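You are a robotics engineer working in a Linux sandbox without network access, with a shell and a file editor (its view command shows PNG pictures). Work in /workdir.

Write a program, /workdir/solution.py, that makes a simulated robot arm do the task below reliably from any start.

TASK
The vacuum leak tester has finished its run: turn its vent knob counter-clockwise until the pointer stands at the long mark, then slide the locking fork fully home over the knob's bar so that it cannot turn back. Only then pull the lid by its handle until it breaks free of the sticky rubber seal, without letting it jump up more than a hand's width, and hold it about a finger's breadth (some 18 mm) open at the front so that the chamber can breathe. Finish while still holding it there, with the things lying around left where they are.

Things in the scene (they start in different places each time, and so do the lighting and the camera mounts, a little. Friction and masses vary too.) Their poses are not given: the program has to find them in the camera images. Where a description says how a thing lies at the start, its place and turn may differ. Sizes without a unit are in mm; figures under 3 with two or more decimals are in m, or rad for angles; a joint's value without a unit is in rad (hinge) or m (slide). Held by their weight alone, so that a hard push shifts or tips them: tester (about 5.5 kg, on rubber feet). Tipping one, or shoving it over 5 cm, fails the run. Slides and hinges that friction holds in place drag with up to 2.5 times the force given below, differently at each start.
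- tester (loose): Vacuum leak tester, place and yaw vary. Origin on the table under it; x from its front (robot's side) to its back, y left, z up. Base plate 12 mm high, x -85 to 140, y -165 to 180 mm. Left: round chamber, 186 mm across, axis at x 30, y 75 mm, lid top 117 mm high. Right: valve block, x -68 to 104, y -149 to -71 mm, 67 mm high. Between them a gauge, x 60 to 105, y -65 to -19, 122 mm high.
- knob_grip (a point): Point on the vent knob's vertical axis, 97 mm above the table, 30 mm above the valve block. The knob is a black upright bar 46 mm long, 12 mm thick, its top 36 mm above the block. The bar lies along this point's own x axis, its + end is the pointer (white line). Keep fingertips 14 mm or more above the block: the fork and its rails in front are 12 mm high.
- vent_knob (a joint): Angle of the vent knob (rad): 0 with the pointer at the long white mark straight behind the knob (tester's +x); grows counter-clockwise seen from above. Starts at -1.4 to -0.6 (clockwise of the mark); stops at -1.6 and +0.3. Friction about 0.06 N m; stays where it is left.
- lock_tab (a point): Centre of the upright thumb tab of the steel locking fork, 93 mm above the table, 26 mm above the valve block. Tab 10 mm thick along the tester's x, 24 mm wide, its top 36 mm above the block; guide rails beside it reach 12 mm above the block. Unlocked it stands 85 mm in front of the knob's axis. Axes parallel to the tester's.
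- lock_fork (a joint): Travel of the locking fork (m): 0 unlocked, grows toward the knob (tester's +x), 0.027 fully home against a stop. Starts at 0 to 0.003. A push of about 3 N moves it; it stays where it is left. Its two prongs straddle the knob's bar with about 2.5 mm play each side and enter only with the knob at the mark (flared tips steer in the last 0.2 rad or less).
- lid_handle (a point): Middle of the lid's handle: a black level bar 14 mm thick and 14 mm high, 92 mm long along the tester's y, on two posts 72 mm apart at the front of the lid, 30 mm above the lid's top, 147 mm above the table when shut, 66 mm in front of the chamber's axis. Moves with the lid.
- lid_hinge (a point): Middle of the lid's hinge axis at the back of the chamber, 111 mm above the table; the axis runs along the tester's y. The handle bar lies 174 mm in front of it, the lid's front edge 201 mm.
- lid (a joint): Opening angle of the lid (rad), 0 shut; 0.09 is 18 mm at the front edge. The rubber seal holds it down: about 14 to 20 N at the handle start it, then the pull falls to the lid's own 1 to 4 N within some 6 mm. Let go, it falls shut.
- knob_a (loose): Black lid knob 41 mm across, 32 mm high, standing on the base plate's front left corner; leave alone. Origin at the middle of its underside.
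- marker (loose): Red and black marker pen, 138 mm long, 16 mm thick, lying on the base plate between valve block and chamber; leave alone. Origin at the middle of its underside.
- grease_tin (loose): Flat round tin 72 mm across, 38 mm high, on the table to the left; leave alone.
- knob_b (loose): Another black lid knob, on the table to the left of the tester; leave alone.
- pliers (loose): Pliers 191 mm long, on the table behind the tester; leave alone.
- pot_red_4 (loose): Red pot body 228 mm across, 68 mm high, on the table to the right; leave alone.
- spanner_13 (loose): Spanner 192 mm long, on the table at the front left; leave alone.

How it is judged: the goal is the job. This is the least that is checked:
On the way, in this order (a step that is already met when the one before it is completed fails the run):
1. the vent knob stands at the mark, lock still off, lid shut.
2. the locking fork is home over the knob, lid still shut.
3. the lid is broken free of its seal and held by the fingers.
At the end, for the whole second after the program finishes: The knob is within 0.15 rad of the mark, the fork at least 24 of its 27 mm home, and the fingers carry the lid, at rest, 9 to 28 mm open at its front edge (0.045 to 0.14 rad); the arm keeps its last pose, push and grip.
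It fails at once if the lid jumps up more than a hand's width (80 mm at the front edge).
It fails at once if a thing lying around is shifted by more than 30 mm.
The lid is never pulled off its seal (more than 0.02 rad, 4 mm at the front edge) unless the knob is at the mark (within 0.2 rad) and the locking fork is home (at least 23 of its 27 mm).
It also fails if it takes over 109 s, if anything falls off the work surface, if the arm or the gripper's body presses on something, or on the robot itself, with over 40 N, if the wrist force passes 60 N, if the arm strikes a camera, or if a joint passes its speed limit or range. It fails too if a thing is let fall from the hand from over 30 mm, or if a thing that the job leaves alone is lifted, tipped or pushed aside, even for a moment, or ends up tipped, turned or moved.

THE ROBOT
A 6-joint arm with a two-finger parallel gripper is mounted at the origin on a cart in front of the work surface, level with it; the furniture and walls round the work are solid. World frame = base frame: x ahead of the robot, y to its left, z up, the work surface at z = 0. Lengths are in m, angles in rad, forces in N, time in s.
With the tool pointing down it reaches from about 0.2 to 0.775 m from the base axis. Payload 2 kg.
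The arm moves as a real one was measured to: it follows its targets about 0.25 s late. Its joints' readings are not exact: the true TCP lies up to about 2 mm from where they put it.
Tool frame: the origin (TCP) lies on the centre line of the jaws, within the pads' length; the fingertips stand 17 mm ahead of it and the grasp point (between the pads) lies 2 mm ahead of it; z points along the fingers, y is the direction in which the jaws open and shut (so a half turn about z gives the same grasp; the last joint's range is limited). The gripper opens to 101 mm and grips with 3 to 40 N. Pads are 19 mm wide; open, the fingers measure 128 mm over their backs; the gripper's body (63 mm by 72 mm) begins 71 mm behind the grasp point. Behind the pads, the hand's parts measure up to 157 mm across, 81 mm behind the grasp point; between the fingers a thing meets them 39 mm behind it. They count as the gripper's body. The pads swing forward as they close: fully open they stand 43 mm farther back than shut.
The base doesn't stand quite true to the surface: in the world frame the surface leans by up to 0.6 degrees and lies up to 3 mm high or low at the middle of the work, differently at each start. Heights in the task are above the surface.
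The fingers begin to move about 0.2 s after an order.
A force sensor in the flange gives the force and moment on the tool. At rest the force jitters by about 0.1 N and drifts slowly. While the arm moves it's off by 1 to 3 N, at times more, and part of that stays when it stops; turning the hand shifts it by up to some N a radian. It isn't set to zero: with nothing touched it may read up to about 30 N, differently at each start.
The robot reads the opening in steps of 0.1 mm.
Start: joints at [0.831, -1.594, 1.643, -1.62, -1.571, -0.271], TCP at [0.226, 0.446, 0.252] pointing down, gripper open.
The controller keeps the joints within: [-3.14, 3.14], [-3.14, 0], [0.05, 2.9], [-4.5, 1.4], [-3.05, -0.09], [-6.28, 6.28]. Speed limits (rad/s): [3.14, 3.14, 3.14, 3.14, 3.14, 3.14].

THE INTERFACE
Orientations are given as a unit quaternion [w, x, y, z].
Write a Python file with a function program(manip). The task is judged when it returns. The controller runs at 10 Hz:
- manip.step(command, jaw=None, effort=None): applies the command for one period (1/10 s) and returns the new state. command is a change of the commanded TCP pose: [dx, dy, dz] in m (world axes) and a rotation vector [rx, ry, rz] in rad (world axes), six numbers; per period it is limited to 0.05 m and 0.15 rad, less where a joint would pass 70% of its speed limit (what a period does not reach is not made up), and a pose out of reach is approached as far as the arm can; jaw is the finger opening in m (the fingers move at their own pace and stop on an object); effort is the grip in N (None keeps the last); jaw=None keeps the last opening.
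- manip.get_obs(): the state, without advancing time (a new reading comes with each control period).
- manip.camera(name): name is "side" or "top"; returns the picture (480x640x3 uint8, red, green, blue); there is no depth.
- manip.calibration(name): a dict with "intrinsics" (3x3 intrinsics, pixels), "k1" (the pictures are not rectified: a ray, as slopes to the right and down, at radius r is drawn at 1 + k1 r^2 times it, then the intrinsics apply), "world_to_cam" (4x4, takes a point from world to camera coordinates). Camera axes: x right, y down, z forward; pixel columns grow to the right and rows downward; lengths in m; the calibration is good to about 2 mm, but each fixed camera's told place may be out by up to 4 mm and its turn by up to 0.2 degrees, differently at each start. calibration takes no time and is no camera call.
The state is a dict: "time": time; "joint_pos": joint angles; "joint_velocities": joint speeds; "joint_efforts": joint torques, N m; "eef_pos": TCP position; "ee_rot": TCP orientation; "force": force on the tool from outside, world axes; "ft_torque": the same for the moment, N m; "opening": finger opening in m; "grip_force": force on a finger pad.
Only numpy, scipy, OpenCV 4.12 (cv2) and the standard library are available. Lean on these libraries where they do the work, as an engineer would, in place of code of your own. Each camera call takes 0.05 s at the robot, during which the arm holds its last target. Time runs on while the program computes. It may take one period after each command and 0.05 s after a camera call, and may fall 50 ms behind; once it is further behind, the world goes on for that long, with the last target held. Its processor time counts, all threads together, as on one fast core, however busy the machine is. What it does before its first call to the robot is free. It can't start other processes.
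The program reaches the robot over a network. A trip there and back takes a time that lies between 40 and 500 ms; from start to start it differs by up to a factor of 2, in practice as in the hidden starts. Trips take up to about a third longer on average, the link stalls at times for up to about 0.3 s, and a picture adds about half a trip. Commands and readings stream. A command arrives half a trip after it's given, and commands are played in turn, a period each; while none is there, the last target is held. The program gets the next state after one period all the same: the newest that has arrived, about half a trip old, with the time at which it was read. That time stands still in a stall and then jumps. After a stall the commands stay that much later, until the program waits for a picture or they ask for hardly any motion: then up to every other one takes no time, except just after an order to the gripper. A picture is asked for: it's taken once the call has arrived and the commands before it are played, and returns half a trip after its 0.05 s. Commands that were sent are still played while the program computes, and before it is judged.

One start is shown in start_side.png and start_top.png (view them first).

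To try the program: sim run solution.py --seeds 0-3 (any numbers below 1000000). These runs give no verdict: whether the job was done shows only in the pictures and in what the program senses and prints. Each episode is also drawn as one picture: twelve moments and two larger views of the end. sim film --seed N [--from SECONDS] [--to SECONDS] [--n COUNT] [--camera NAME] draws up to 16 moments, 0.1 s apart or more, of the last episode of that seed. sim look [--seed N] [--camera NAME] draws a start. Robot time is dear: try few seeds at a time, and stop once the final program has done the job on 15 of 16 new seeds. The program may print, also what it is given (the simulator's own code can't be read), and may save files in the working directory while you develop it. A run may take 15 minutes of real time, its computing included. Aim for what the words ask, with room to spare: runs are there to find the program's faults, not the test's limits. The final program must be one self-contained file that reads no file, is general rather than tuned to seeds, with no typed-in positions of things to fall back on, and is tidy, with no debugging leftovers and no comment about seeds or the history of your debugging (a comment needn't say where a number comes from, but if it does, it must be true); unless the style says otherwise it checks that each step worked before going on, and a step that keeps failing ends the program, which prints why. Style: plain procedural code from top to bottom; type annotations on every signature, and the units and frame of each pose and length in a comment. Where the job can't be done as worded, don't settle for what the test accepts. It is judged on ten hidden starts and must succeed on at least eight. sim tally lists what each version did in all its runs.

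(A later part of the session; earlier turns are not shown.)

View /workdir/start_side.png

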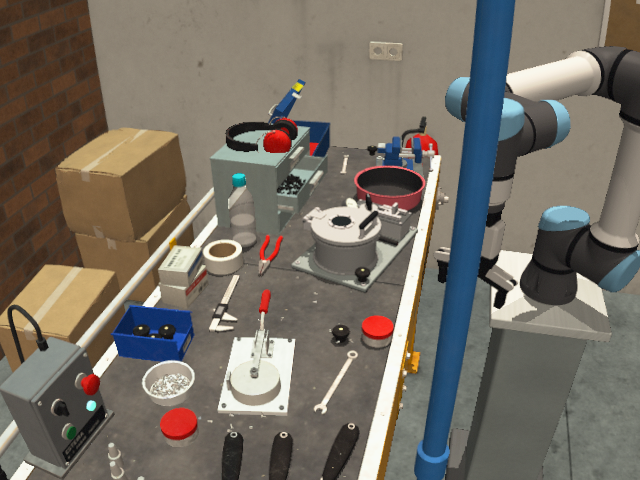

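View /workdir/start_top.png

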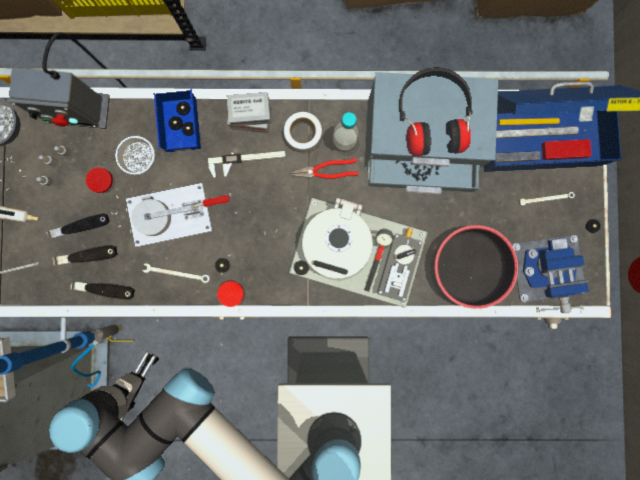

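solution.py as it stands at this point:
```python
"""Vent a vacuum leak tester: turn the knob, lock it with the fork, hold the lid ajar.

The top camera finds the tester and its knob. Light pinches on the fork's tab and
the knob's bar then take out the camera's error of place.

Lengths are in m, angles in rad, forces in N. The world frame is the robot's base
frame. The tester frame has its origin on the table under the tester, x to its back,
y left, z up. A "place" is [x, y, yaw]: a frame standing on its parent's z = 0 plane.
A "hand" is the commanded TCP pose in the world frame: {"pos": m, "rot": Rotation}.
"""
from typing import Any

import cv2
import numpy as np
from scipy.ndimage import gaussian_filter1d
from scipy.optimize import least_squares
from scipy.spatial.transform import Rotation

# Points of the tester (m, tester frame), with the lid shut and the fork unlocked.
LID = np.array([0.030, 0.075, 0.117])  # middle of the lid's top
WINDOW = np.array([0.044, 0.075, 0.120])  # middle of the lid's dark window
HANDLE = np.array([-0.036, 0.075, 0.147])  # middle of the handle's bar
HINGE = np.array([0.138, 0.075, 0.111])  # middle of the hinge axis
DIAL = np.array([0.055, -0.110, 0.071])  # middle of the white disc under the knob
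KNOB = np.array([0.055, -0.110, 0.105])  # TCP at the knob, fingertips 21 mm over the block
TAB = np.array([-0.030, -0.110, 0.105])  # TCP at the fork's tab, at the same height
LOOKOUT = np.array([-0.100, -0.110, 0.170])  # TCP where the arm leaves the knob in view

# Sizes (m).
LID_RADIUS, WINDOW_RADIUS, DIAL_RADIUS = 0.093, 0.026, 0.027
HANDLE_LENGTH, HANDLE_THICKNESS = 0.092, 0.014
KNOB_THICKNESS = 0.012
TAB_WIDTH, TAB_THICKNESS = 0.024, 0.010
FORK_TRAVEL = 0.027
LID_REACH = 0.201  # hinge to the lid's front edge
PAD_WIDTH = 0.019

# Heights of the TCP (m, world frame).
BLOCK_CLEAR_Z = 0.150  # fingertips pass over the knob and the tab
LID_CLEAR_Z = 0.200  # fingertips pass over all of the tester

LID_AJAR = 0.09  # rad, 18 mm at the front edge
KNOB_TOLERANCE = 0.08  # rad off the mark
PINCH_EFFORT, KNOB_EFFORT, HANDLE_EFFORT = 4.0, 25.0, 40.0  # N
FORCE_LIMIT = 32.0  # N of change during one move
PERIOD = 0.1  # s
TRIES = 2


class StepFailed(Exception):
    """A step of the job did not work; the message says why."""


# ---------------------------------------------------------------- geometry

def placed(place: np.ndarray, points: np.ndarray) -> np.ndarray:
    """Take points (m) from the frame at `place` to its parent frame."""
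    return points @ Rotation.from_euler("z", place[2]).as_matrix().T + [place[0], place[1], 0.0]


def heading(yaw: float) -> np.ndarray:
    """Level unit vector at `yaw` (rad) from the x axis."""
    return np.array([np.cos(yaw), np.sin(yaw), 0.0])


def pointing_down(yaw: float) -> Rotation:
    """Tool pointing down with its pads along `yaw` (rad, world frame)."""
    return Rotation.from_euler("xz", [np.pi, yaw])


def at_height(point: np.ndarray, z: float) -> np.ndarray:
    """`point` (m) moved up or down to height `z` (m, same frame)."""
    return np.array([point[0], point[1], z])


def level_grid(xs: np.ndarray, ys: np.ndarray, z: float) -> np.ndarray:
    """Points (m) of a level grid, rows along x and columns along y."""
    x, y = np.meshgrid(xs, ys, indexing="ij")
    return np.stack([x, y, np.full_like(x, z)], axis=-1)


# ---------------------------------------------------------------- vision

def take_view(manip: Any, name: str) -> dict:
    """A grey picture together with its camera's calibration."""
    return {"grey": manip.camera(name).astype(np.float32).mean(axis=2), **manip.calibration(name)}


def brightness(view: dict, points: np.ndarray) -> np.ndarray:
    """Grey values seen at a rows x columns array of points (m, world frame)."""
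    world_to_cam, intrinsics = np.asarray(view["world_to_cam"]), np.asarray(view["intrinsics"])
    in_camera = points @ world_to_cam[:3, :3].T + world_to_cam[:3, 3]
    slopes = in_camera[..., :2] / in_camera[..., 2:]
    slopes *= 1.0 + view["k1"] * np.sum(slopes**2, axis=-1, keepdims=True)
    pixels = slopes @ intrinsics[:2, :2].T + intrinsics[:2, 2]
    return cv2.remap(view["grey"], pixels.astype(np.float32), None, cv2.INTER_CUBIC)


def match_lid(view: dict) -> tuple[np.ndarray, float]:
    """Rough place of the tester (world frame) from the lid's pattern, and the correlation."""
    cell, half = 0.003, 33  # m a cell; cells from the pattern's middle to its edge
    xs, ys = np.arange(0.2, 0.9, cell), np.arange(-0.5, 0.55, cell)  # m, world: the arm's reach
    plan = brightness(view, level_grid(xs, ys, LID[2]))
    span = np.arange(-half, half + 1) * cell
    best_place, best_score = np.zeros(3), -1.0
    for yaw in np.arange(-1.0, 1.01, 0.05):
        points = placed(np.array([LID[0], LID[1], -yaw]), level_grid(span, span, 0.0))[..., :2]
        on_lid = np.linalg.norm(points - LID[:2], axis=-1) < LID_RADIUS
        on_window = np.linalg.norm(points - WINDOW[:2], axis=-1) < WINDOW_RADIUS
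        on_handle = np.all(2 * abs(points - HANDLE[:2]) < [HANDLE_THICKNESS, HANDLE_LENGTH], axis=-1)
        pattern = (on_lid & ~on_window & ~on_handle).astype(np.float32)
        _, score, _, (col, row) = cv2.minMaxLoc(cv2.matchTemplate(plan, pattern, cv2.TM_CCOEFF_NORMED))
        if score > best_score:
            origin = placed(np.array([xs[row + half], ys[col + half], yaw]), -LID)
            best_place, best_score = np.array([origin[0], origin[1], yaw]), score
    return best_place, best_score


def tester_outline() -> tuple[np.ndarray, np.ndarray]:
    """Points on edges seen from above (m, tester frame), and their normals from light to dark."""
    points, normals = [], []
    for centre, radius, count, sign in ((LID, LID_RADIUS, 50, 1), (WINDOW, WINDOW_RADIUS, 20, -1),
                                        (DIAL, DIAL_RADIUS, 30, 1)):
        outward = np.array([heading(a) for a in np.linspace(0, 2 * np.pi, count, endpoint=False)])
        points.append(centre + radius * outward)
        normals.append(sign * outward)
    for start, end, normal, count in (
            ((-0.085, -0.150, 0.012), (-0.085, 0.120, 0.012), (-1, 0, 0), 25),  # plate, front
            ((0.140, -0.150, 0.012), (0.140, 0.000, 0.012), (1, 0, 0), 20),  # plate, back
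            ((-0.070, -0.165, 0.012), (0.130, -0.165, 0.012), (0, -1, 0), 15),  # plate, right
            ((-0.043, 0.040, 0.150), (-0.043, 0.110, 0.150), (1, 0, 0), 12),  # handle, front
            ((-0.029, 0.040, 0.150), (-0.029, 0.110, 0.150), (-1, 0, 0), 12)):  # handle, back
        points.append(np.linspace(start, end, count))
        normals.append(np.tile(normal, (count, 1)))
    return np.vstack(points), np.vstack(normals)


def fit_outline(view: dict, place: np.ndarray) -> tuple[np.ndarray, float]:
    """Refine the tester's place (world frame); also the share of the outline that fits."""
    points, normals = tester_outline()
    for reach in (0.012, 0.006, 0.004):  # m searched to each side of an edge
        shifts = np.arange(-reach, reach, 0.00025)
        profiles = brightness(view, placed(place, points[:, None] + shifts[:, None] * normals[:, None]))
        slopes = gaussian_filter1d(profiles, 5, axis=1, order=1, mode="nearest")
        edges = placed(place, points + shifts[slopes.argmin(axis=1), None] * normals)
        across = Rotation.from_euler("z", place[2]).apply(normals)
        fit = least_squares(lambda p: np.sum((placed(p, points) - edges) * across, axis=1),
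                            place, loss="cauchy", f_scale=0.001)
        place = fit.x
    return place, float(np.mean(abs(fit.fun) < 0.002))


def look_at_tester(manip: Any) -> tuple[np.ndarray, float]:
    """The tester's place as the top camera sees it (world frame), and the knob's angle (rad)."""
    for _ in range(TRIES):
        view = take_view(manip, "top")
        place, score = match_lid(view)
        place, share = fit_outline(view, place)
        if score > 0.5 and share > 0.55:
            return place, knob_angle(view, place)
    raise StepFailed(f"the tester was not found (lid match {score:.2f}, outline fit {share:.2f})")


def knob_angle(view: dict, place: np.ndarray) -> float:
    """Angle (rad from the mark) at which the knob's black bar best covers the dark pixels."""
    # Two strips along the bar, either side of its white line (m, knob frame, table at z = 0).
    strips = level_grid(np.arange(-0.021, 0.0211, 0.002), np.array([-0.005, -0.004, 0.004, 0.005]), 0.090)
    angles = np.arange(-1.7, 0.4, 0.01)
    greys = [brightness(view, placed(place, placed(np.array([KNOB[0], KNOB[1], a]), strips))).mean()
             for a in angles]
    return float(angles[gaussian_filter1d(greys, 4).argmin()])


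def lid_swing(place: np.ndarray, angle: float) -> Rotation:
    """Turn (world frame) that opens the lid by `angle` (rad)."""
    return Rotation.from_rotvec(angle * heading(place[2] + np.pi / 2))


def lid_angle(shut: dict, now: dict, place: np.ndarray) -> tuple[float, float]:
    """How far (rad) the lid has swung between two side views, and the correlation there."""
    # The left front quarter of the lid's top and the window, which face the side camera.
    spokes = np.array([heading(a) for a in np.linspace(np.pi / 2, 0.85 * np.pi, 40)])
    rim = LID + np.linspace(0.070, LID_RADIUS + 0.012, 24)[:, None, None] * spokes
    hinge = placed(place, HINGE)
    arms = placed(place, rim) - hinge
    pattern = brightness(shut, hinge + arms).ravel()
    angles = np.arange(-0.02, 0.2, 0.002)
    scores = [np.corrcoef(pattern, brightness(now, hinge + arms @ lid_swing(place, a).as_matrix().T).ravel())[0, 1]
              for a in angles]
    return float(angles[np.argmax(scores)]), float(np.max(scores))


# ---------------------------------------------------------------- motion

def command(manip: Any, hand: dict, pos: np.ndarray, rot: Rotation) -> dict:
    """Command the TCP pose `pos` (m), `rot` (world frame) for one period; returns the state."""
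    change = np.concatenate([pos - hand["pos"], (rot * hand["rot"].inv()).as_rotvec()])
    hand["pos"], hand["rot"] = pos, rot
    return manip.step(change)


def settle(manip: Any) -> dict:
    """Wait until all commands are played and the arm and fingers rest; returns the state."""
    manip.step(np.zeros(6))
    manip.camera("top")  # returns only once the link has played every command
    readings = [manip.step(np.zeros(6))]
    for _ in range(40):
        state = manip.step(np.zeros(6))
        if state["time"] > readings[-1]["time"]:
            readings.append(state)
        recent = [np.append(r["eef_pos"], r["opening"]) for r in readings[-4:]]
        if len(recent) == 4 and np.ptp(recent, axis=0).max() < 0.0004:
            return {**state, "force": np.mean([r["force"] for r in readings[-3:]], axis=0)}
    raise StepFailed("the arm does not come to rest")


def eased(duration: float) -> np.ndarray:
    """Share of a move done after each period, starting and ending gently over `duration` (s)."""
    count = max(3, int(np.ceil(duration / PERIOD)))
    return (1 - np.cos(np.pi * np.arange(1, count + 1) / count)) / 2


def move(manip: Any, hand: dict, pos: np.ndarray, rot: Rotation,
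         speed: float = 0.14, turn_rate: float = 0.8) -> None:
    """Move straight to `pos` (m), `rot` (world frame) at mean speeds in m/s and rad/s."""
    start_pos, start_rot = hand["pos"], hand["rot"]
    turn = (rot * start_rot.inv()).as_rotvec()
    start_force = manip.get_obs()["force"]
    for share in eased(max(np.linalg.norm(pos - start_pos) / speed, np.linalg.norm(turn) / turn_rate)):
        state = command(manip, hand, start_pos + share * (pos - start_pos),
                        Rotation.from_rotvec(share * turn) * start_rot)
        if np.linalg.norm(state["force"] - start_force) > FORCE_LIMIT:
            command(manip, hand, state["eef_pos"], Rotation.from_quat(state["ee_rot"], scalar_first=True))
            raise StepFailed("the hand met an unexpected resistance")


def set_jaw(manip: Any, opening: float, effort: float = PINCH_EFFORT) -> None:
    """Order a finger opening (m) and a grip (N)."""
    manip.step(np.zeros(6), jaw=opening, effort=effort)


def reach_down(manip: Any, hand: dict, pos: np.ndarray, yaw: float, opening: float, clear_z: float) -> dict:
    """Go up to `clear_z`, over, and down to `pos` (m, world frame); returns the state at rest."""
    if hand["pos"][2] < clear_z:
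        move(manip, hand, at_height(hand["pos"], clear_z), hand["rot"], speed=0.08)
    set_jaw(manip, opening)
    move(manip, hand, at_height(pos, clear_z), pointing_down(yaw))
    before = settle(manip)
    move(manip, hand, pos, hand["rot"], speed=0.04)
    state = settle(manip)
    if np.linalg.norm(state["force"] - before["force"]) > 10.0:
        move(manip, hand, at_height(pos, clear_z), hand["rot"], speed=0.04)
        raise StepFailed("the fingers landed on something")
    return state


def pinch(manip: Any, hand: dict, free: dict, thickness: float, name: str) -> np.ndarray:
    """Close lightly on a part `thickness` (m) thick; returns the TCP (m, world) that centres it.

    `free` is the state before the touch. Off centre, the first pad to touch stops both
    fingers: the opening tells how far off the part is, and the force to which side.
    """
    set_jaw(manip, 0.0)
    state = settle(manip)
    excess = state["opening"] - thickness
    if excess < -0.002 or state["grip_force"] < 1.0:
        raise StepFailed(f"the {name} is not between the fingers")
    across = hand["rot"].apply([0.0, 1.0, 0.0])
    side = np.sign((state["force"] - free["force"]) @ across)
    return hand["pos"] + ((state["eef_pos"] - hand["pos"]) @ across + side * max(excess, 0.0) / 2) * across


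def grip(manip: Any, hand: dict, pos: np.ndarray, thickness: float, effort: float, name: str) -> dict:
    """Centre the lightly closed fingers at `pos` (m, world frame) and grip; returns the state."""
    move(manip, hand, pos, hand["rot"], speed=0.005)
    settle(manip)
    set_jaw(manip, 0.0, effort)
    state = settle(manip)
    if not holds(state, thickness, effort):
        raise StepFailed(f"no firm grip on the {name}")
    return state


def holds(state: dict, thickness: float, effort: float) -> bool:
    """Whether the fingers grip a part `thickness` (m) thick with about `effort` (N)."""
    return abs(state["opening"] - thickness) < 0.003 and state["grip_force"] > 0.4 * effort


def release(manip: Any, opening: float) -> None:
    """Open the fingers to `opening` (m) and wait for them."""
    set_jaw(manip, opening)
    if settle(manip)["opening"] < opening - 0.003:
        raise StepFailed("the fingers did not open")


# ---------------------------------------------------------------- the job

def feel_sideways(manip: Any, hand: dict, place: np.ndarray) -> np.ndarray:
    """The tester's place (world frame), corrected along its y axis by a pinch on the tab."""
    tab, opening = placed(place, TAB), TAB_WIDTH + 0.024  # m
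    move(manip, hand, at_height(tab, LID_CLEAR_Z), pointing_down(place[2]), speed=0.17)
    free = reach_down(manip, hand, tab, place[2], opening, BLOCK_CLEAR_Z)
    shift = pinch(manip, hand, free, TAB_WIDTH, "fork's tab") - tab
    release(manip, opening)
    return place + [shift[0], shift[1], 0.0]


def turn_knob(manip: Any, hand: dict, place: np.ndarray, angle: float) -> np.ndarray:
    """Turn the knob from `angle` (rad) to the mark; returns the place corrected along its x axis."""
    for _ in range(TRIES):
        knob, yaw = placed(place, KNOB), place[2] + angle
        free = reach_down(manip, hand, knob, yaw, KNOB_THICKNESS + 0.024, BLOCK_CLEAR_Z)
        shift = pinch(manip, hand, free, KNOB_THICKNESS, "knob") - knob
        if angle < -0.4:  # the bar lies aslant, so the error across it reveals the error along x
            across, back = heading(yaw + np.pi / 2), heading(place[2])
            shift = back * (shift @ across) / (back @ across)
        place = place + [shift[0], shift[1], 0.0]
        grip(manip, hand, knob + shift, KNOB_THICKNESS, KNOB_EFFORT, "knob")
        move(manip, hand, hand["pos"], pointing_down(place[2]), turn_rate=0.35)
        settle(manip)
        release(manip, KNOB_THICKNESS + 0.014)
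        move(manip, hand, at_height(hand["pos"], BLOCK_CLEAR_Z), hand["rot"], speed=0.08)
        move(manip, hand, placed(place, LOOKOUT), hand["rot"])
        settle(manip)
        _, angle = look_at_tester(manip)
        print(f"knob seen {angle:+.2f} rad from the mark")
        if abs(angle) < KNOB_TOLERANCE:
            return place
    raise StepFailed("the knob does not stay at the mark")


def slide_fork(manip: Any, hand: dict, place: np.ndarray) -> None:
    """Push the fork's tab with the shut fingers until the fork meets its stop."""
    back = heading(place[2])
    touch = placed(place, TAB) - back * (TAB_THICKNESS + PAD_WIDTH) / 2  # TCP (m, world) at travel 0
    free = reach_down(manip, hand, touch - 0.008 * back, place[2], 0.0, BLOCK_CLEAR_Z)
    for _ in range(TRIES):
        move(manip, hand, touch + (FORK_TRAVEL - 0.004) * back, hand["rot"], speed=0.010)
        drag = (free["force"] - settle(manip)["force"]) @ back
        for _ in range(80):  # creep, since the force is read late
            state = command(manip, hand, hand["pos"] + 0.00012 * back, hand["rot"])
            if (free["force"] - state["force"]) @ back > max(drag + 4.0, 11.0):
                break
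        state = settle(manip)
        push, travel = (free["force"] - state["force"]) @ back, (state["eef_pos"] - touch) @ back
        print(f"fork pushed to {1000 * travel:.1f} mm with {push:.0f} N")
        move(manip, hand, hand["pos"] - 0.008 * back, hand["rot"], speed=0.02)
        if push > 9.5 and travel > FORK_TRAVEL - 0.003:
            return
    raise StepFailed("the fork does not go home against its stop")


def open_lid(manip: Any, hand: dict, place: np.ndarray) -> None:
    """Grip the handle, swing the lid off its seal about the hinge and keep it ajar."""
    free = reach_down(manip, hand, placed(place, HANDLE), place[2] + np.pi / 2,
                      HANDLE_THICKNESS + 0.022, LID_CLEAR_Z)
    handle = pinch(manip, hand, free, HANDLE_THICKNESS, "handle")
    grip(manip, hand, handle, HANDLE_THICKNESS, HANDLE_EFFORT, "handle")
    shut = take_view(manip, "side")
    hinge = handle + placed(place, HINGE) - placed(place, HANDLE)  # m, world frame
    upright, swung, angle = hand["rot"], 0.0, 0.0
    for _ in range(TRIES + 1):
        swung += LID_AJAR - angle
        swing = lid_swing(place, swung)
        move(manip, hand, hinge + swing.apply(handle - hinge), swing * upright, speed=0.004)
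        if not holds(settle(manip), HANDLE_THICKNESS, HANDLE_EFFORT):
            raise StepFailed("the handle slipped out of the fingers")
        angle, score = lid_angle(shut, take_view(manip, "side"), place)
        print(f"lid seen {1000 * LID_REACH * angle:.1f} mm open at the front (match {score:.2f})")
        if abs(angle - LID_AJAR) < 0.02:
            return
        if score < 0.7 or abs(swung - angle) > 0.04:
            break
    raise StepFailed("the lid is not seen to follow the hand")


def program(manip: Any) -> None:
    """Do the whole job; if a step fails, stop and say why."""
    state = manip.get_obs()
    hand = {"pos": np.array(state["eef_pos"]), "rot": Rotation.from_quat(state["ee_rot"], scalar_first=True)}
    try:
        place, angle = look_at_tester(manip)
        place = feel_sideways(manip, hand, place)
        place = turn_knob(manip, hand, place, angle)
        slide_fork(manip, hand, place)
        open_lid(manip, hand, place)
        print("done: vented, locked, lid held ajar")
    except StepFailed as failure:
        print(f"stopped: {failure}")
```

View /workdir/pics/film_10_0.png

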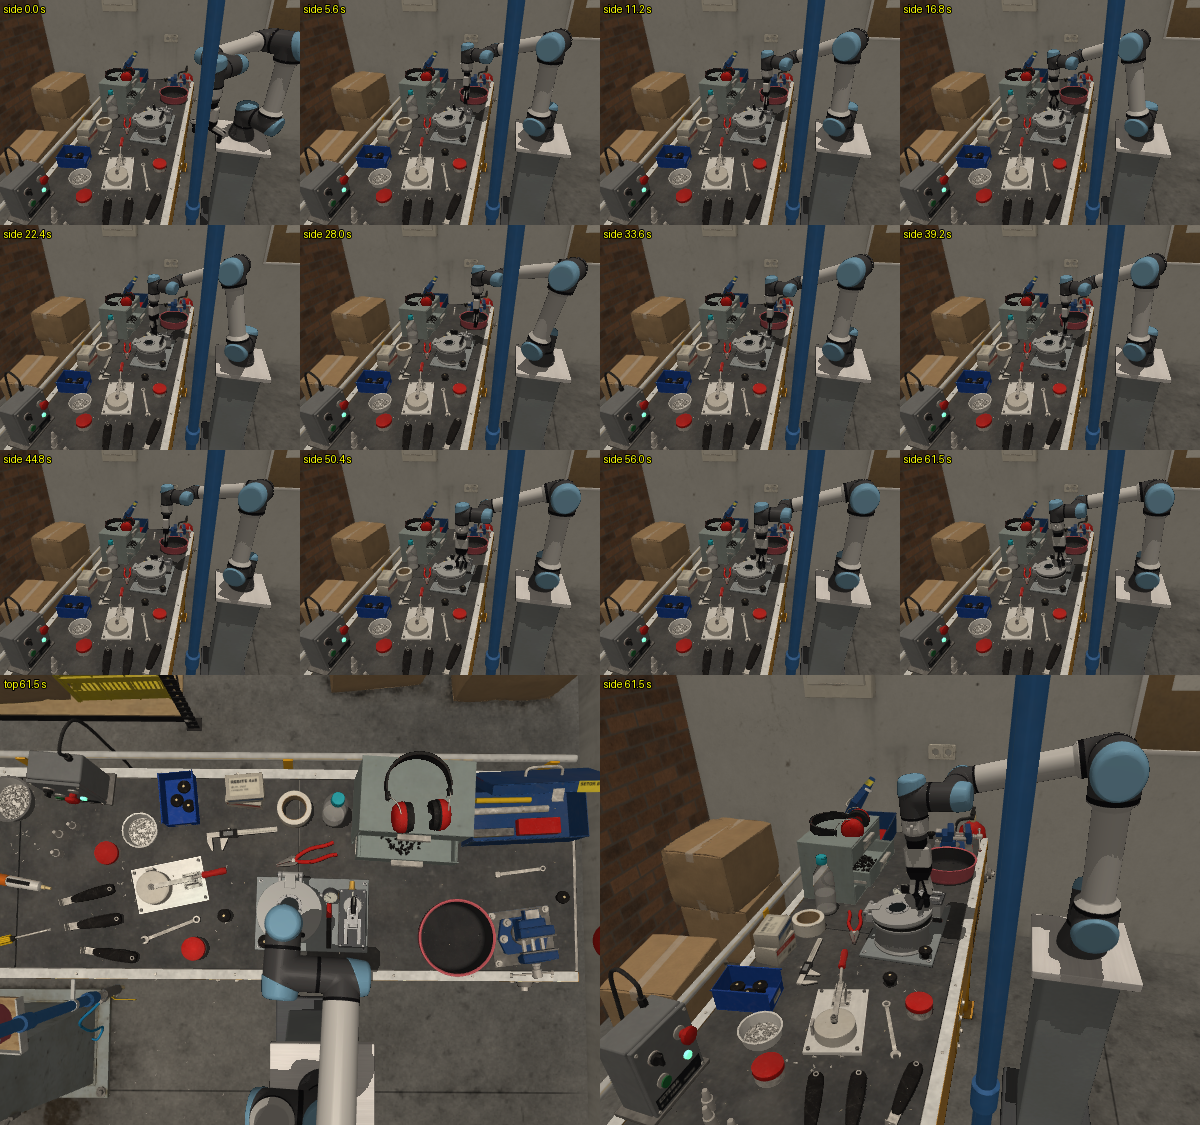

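```bash
cd /workdir; python - <<'E'
import pickle,glob,numpy as np,cv2
from solution import *
L,I,o0,PL,C=pickle.load(open(sorted(glob.glob('data/r_*'))[-1],'rb'))
S=[i[2] for i in I if i[1]=='side']
o=[cv2.resize(x[190:330,250:400,::-1],None,fx=5,fy=5,interpolation=cv2.INTER_CUBIC) for x in S]
T=[I[-2][2]]
o.append(cv2.resize(T[0][170:310,270:420,::-1],None,fx=5,fy=5,interpolation=cv2.INTER_CUBIC)[:,250:])
cv2.imwrite('z.png',cv2.hconcat(o))
for t,c,x in L:
    if t=='slide_fork/slide_fork/settle' or t=='slide_fork/slide_fork/reach_down/settle': print(t,x['time'],x['force'].round(1),x['ft_torque'].round(2))
E
sim film --seed 0 --from 42 --to 42.1 --n 1 --camera side
```

View /workdir/z.png

```text
slide_fork/slide_fork/reach_down/settle 30.075 [ 8.7  0.1 -8.8] [-0.08 -0.23 -0.08]
slide_fork/slide_fork/reach_down/settle 30.8333 [ 8.3  0.5 -8.2] [-0.07 -0.27 -0.07]
slide_fork/slide_fork/reach_down/settle 30.9333 [ 7.9  0.3 -8.2] [-0.06 -0.25 -0.07]
slide_fork/slide_fork/reach_down/settle 31.0333 [ 7.7  0.2 -8.4] [-0.07 -0.25 -0.08]
slide_fork/slide_fork/reach_down/settle 31.1333 [ 7.8  0.2 -8.3] [-0.07 -0.25 -0.07]
slide_fork/slide_fork/reach_down/settle 31.2333 [ 8.2  0.5 -8.3] [-0.06 -0.26 -0.07]
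slide_fork/slide_fork/reach_down/settle 32.5333 [ 8.6  0.2 -8.5] [-0.08 -0.27 -0.08]
slide_fork/slide_fork/reach_down/settle 33.225 [ 8.6  0.5 -8.1] [-0.06 -0.26 -0.07]
slide_fork/slide_fork/reach_down/settle 33.325 [ 8.6  0.5 -8.1] [-0.06 -0.27 -0.08]
slide_fork/slide_fork/reach_down/settle 33.425 [ 8.6  0.6 -7.9] [-0.06 -0.27 -0.07]
slide_fork/slide_fork/reach_down/settle 33.525 [ 8.5  0.7 -8.1] [-0.05 -0.27 -0.07]
slide_fork/slide_fork/settle 36.7167 [ 3.4  1.3 -5.8] [ 0.25  1.05 -0.03]
slide_fork/slide_fork/settle 37.4083 [ 4.2  1.2 -5.7] [ 0.25  1.03 -0.03]
slide_fork/slide_fork/settle 37.5083 [ 4.1  1.1 -5.8] [ 0.25  1.02 -0.02]
slide_fork/slide_fork/settle 37.6083 [ 3.9  0.9 -5.7] [ 0.25  1.03 -0.03]
slide_fork/slide_fork/settle 37.7 [ 4.   0.9 -5.8] [ 0.25  1.02 -0.03]
slide_fork/slide_fork/settle 41.6083 [-3.6  2.8 -0.3] [0.58 3.45 0.03]
slide_fork/slide_fork/settle 42.2833 [-8.2  3.1  2.8] [0.71 4.9  0.04]
slide_fork/slide_fork/settle 42.3833 [-8.5  2.9  2.8] [0.71 4.92 0.05]
slide_fork/slide_fork/settle 42.4833 [-8.   2.9  2.7] [0.72 4.93 0.05]
slide_fork/slide_fork/settle 42.5833 [-8.3  3.   3. ] [0.71 4.94 0.06]
picture: /workdir/pics/part_0_0.png
```

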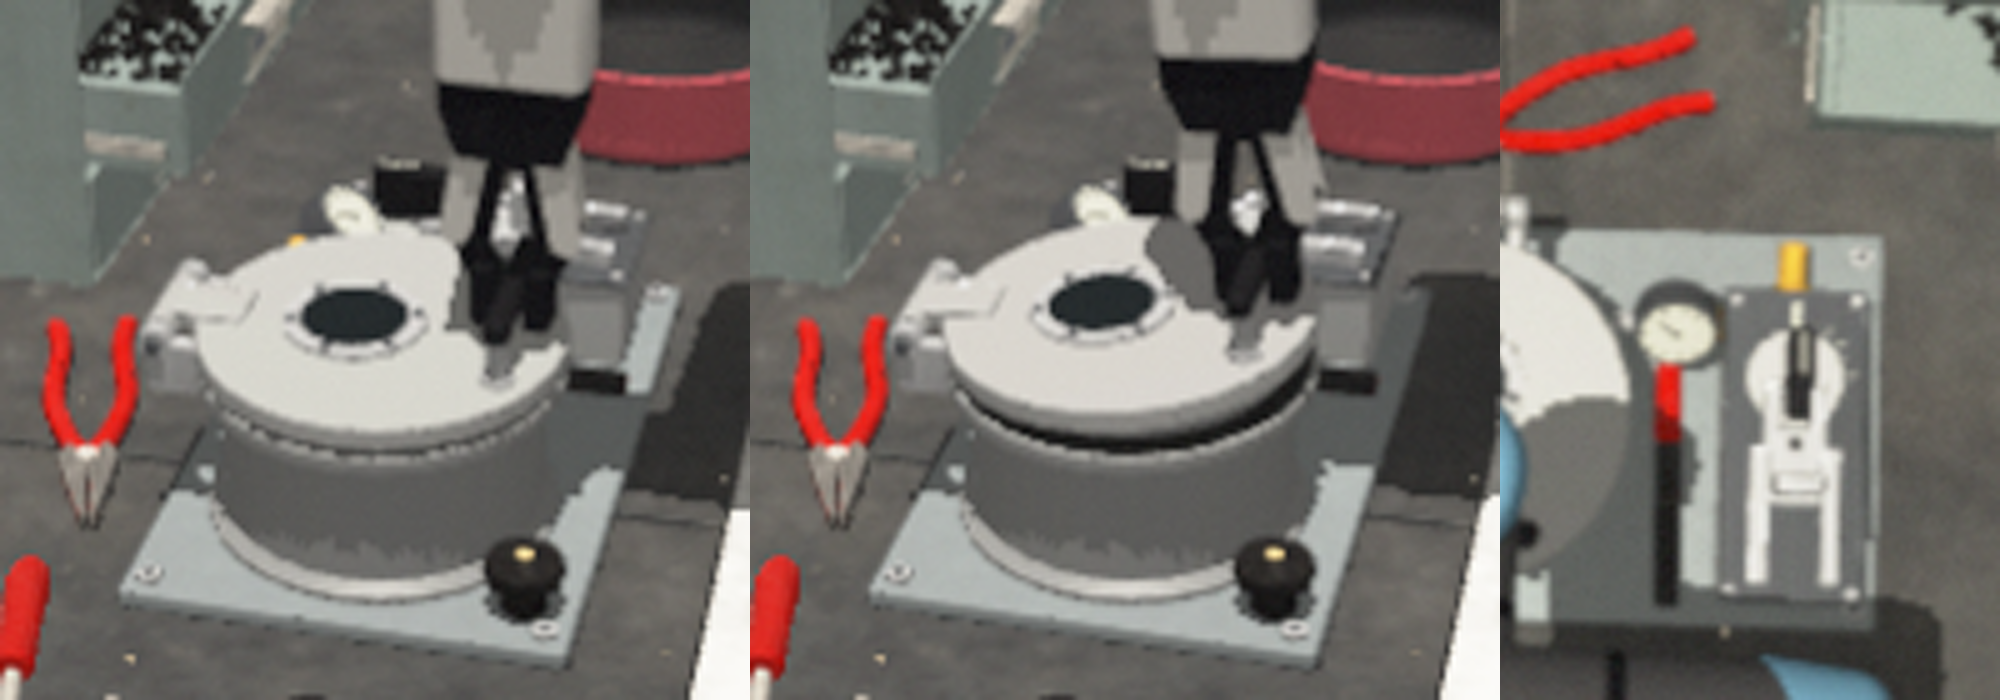

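```bash
cd /workdir; python - <<'E'
s=open('solution.py').read()
s=s.replace("# The left front quarter of the lid's top and the window, which face the side camera.","# A band along the left front of the lid's rim (m, tester frame), which faces the side camera.")
s=s.replace("    for _ in range(TRIES + 1):\n        swung","    for tolerance in (0.004, 0.010, 0.020):  # rad; later passes make up for the give of the grip\n        swung")
s=s.replace("if abs(angle - LID_AJAR) < 0.02:","if abs(angle - LID_AJAR) < tolerance:")
open('solution.py','w').write(s)
E
cat > ends.py <<'E'
import pickle,glob,sys,numpy as np,cv2
from solution import *
rows=[]
for f in sorted(glob.glob('data/r_*'))[-int(sys.argv[1]):]:
    L,I,o0,PL,C=pickle.load(open(f,'rb'));p=PL[0][0]
    def top(im): return np.clip(brightness({'grey':im.astype(np.float32),**C['top']},placed(p,level_grid(np.arange(.11,-.075,-.0005),np.arange(-.06,-.16,-.0005),.08))),0,255).astype(np.uint8)[...,::-1]
    looks=[i[2] for i in I if 'look_at' in i[0]];T=[i[2] for i in I if i[1]=='top'];S=[i[2] for i in I if i[1]=='side']
    c=C['side'];q=np.array(c['world_to_cam'])@np.r_[placed(p,LID),1];u,v=(np.array(c['intrinsics'])@q[:3]/q[2])[:2].astype(int)
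    sd=cv2.resize(S[-1][v-60:v+63,u-66:u+67,::-1],(400,370),interpolation=cv2.INTER_CUBIC) if S else np.zeros((370,400,3),np.uint8)
    rows.append(cv2.vconcat([cv2.hconcat([top(looks[-1]),top(T[-1])]),sd[:370]]))
while len(rows)%4 and len(rows)>5: rows.append(rows[0]*0)
cv2.imwrite('z.png',cv2.hconcat(rows) if len(rows)<=5 else cv2.vconcat([cv2.hconcat(rows[i:i+4]) for i in range(0,len(rows),4)]))
E
cat solution.py wrap.txt > dev.py; sim run dev.py --seeds 1-5; python ends.py 5
```

View /workdir/z.png

```text
seed 1: ran (58.84 s, 0.18 s of it while the program computed)
  peaks (forces smoothed over 0.04 s; joint_speed as a share of its limit): {'wrist_N': 18.56, 'joint_speed': 0.37}
  printed:
    look [ 0.529  -0.0551 -0.1609] -0.78
    look [ 0.529  -0.0551 -0.1611] -0.06
    knob seen -0.06 rad from the mark
    felt shift mm [ 3.  -4.3  0. ]
    fork pushed to 27.4 mm with 17 N
    lid seen -1.6 mm open at the front (match 0.86)
    stopped: the lid is not seen to follow the hand
seed 2: ran (61.48 s, 0.17 s of it while the program computed)
  peaks (forces smoothed over 0.04 s; joint_speed as a share of its limit): {'wrist_N': 21.03, 'joint_speed': 0.39}
  printed:
    look [0.491  0.0036 0.1749] -0.91
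    look [0.4909 0.0035 0.1737] -0.05
    knob seen -0.05 rad from the mark
    felt shift mm [-2.7 -0.9  0. ]
    fork pushed to 26.7 mm with 17 N
    lid seen 17.7 mm open at the front (match 0.97)
    done: vented, locked, lid held ajar
seed 3: ran (61.39 s, 0.27 s of it while the program computed)
  peaks (forces smoothed over 0.04 s; joint_speed as a share of its limit): {'wrist_N': 19.89, 'joint_speed': 0.37}
  printed:
    look [0.5382 0.0398 0.1318] -0.89
    look [0.5382 0.0398 0.1313] -0.03
    knob seen -0.03 rad from the mark
    felt shift mm [0.5 3.4 0. ]
    fork pushed to 26.8 mm with 16 N
    lid seen 16.5 mm open at the front (match 0.98)
    lid seen 18.5 mm open at the front (match 0.97)
    done: vented, locked, lid held ajar
seed 4: ran (65.3 s, 0.19 s of it while the program computed)
  peaks (forces smoothed over 0.04 s; joint_speed as a share of its limit): {'wrist_N': 20.75, 'joint_speed': 0.36}
  printed:
    look [0.5041 0.091  0.2826] -0.65
    look [0.5041 0.0909 0.2819] -0.03
    knob seen -0.03 rad from the mark
    felt shift mm [ 5.3 -0.8  0. ]
    fork pushed to 27.1 mm with 18 N
    lid seen 16.5 mm open at the front (match 0.98)
    lid seen 17.7 mm open at the front (match 0.97)
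    done: vented, locked, lid held ajar
seed 5: ran (61.65 s, 0.17 s of it while the program computed)
  peaks (forces smoothed over 0.04 s; joint_speed as a share of its limit): {'wrist_N': 20.64, 'joint_speed': 0.36}
  printed:
    look [ 0.484  -0.0325 -0.3388] -0.77
    look [ 0.4839 -0.0324 -0.3396] -0.04
    knob seen -0.04 rad from the mark
    felt shift mm [ 2.5 -1.3  0. ]
    fork pushed to 26.7 mm with 17 N
    lid seen 16.5 mm open at the front (match 0.67)
    stopped: the lid is not seen to follow the hand
seed 1 drawn, picture: /workdir/pics/film_15_1.png
seed 2 drawn, picture: /workdir/pics/film_15_2.png
seed 3 drawn, picture: /workdir/pics/film_15_3.png
seed 4 drawn, picture: /workdir/pics/film_15_4.png
seed 5 drawn, picture: /workdir/pics/film_15_5.png
5 run
```

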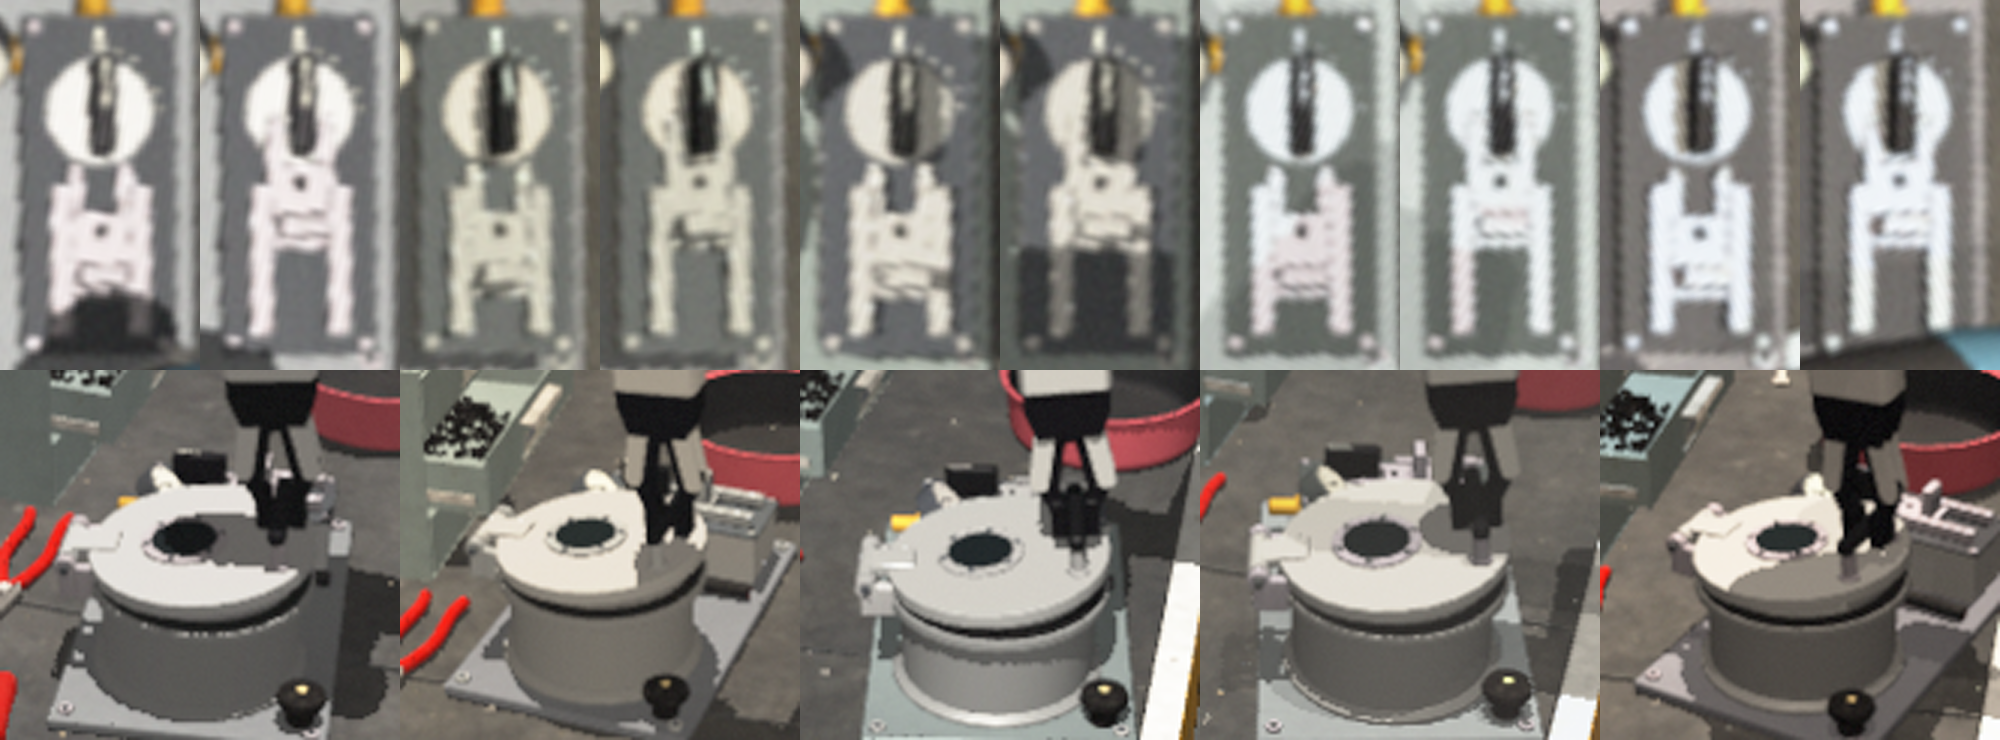

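```bash
cd /workdir; python - <<'E'
s=open('solution.py').read()
a=s.index("    # A band along the left front");b=s.index("# ---------------------------------------------------------------- motion")
s=s[:a]+'''    spokes = np.array([heading(a) for a in np.linspace(0, 2 * np.pi, 60, endpoint=False)])
    patch = WINDOW + np.linspace(0.010, WINDOW_RADIUS + 0.012, 20)[:, None, None] * spokes  # m, tester frame
    hinge = placed(place, HINGE)
    levers = placed(place, patch) - hinge
    pattern = brightness(shut, hinge + levers).ravel()
    # Only the window is darker than the shaded lid, so capping the greys hides the arm's shadow.
    cap = np.percentile(pattern, 20) + 40.0
    angles = np.arange(-0.02, 0.2, 0.002)
    scores = []
    for angle in angles:
        seen = brightness(now, hinge + levers @ lid_swing(place, angle).as_matrix().T).ravel()
        scores.append(np.corrcoef(np.minimum(pattern, cap), np.minimum(seen, cap))[0, 1])
    return float(angles[np.argmax(scores)]), float(np.max(scores))


'''+s[b:]
s=s.replace('"""How far (rad) the lid has swung between two side views, and the correlation there."""','"""How far (rad) the lid\'s window has swung between two side views, and the correlation."""')
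s=s.replace("KNOB_TOLERANCE = 0.08  # rad off the mark\n","KNOB_TOLERANCE = 0.08  # rad off the mark\nKNOB_LAG = 0.04  # rad by which the knob trails the soft pads\n")
s=s.replace('pointing_down(place[2]), turn_rate=0.35)','pointing_down(place[2] - np.sign(angle) * KNOB_LAG), turn_rate=0.35)')
open('solution.py','w').write(s)
E
cat > lt.py <<'E'
import pickle,glob,numpy as np
from solution import *
for f in sorted(glob.glob('data/r_*')):
    L,I,o0,PL,C=pickle.load(open(f,'rb'));p=PL[0][0]
    S=[({'grey':i[2].astype(np.float32).mean(2),**C['side']},L[i[3]-1][2]['eef_pos'][2]) for i in I if i[1]=='side']
    print(p.round(2),[(np.round(lid_angle(S[0][0],s,p),3),round((z-S[0][1])/.172,3)) for s,z in S[1:]])
E
python lt.py
```

```text
[ 0.52  0.03 -0.03] [(array([0.078, 0.972]), np.float64(0.085))]
[0.54 0.04 0.13] [(array([0.086, 0.92 ]), np.float64(0.085)), (array([0.094, 0.917]), np.float64(0.093))]
[ 0.53 -0.06 -0.16] [(array([0.088, 0.975]), np.float64(0.086))]
[0.49 0.   0.17] [(array([0.088, 0.981]), np.float64(0.087))]
[0.5  0.09 0.28] [(array([0.088, 0.986]), np.float64(0.085)), (array([0.096, 0.983]), np.float64(0.093))]
[ 0.48 -0.03 -0.34] [(array([0.086, 0.961]), np.float64(0.085))]
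```

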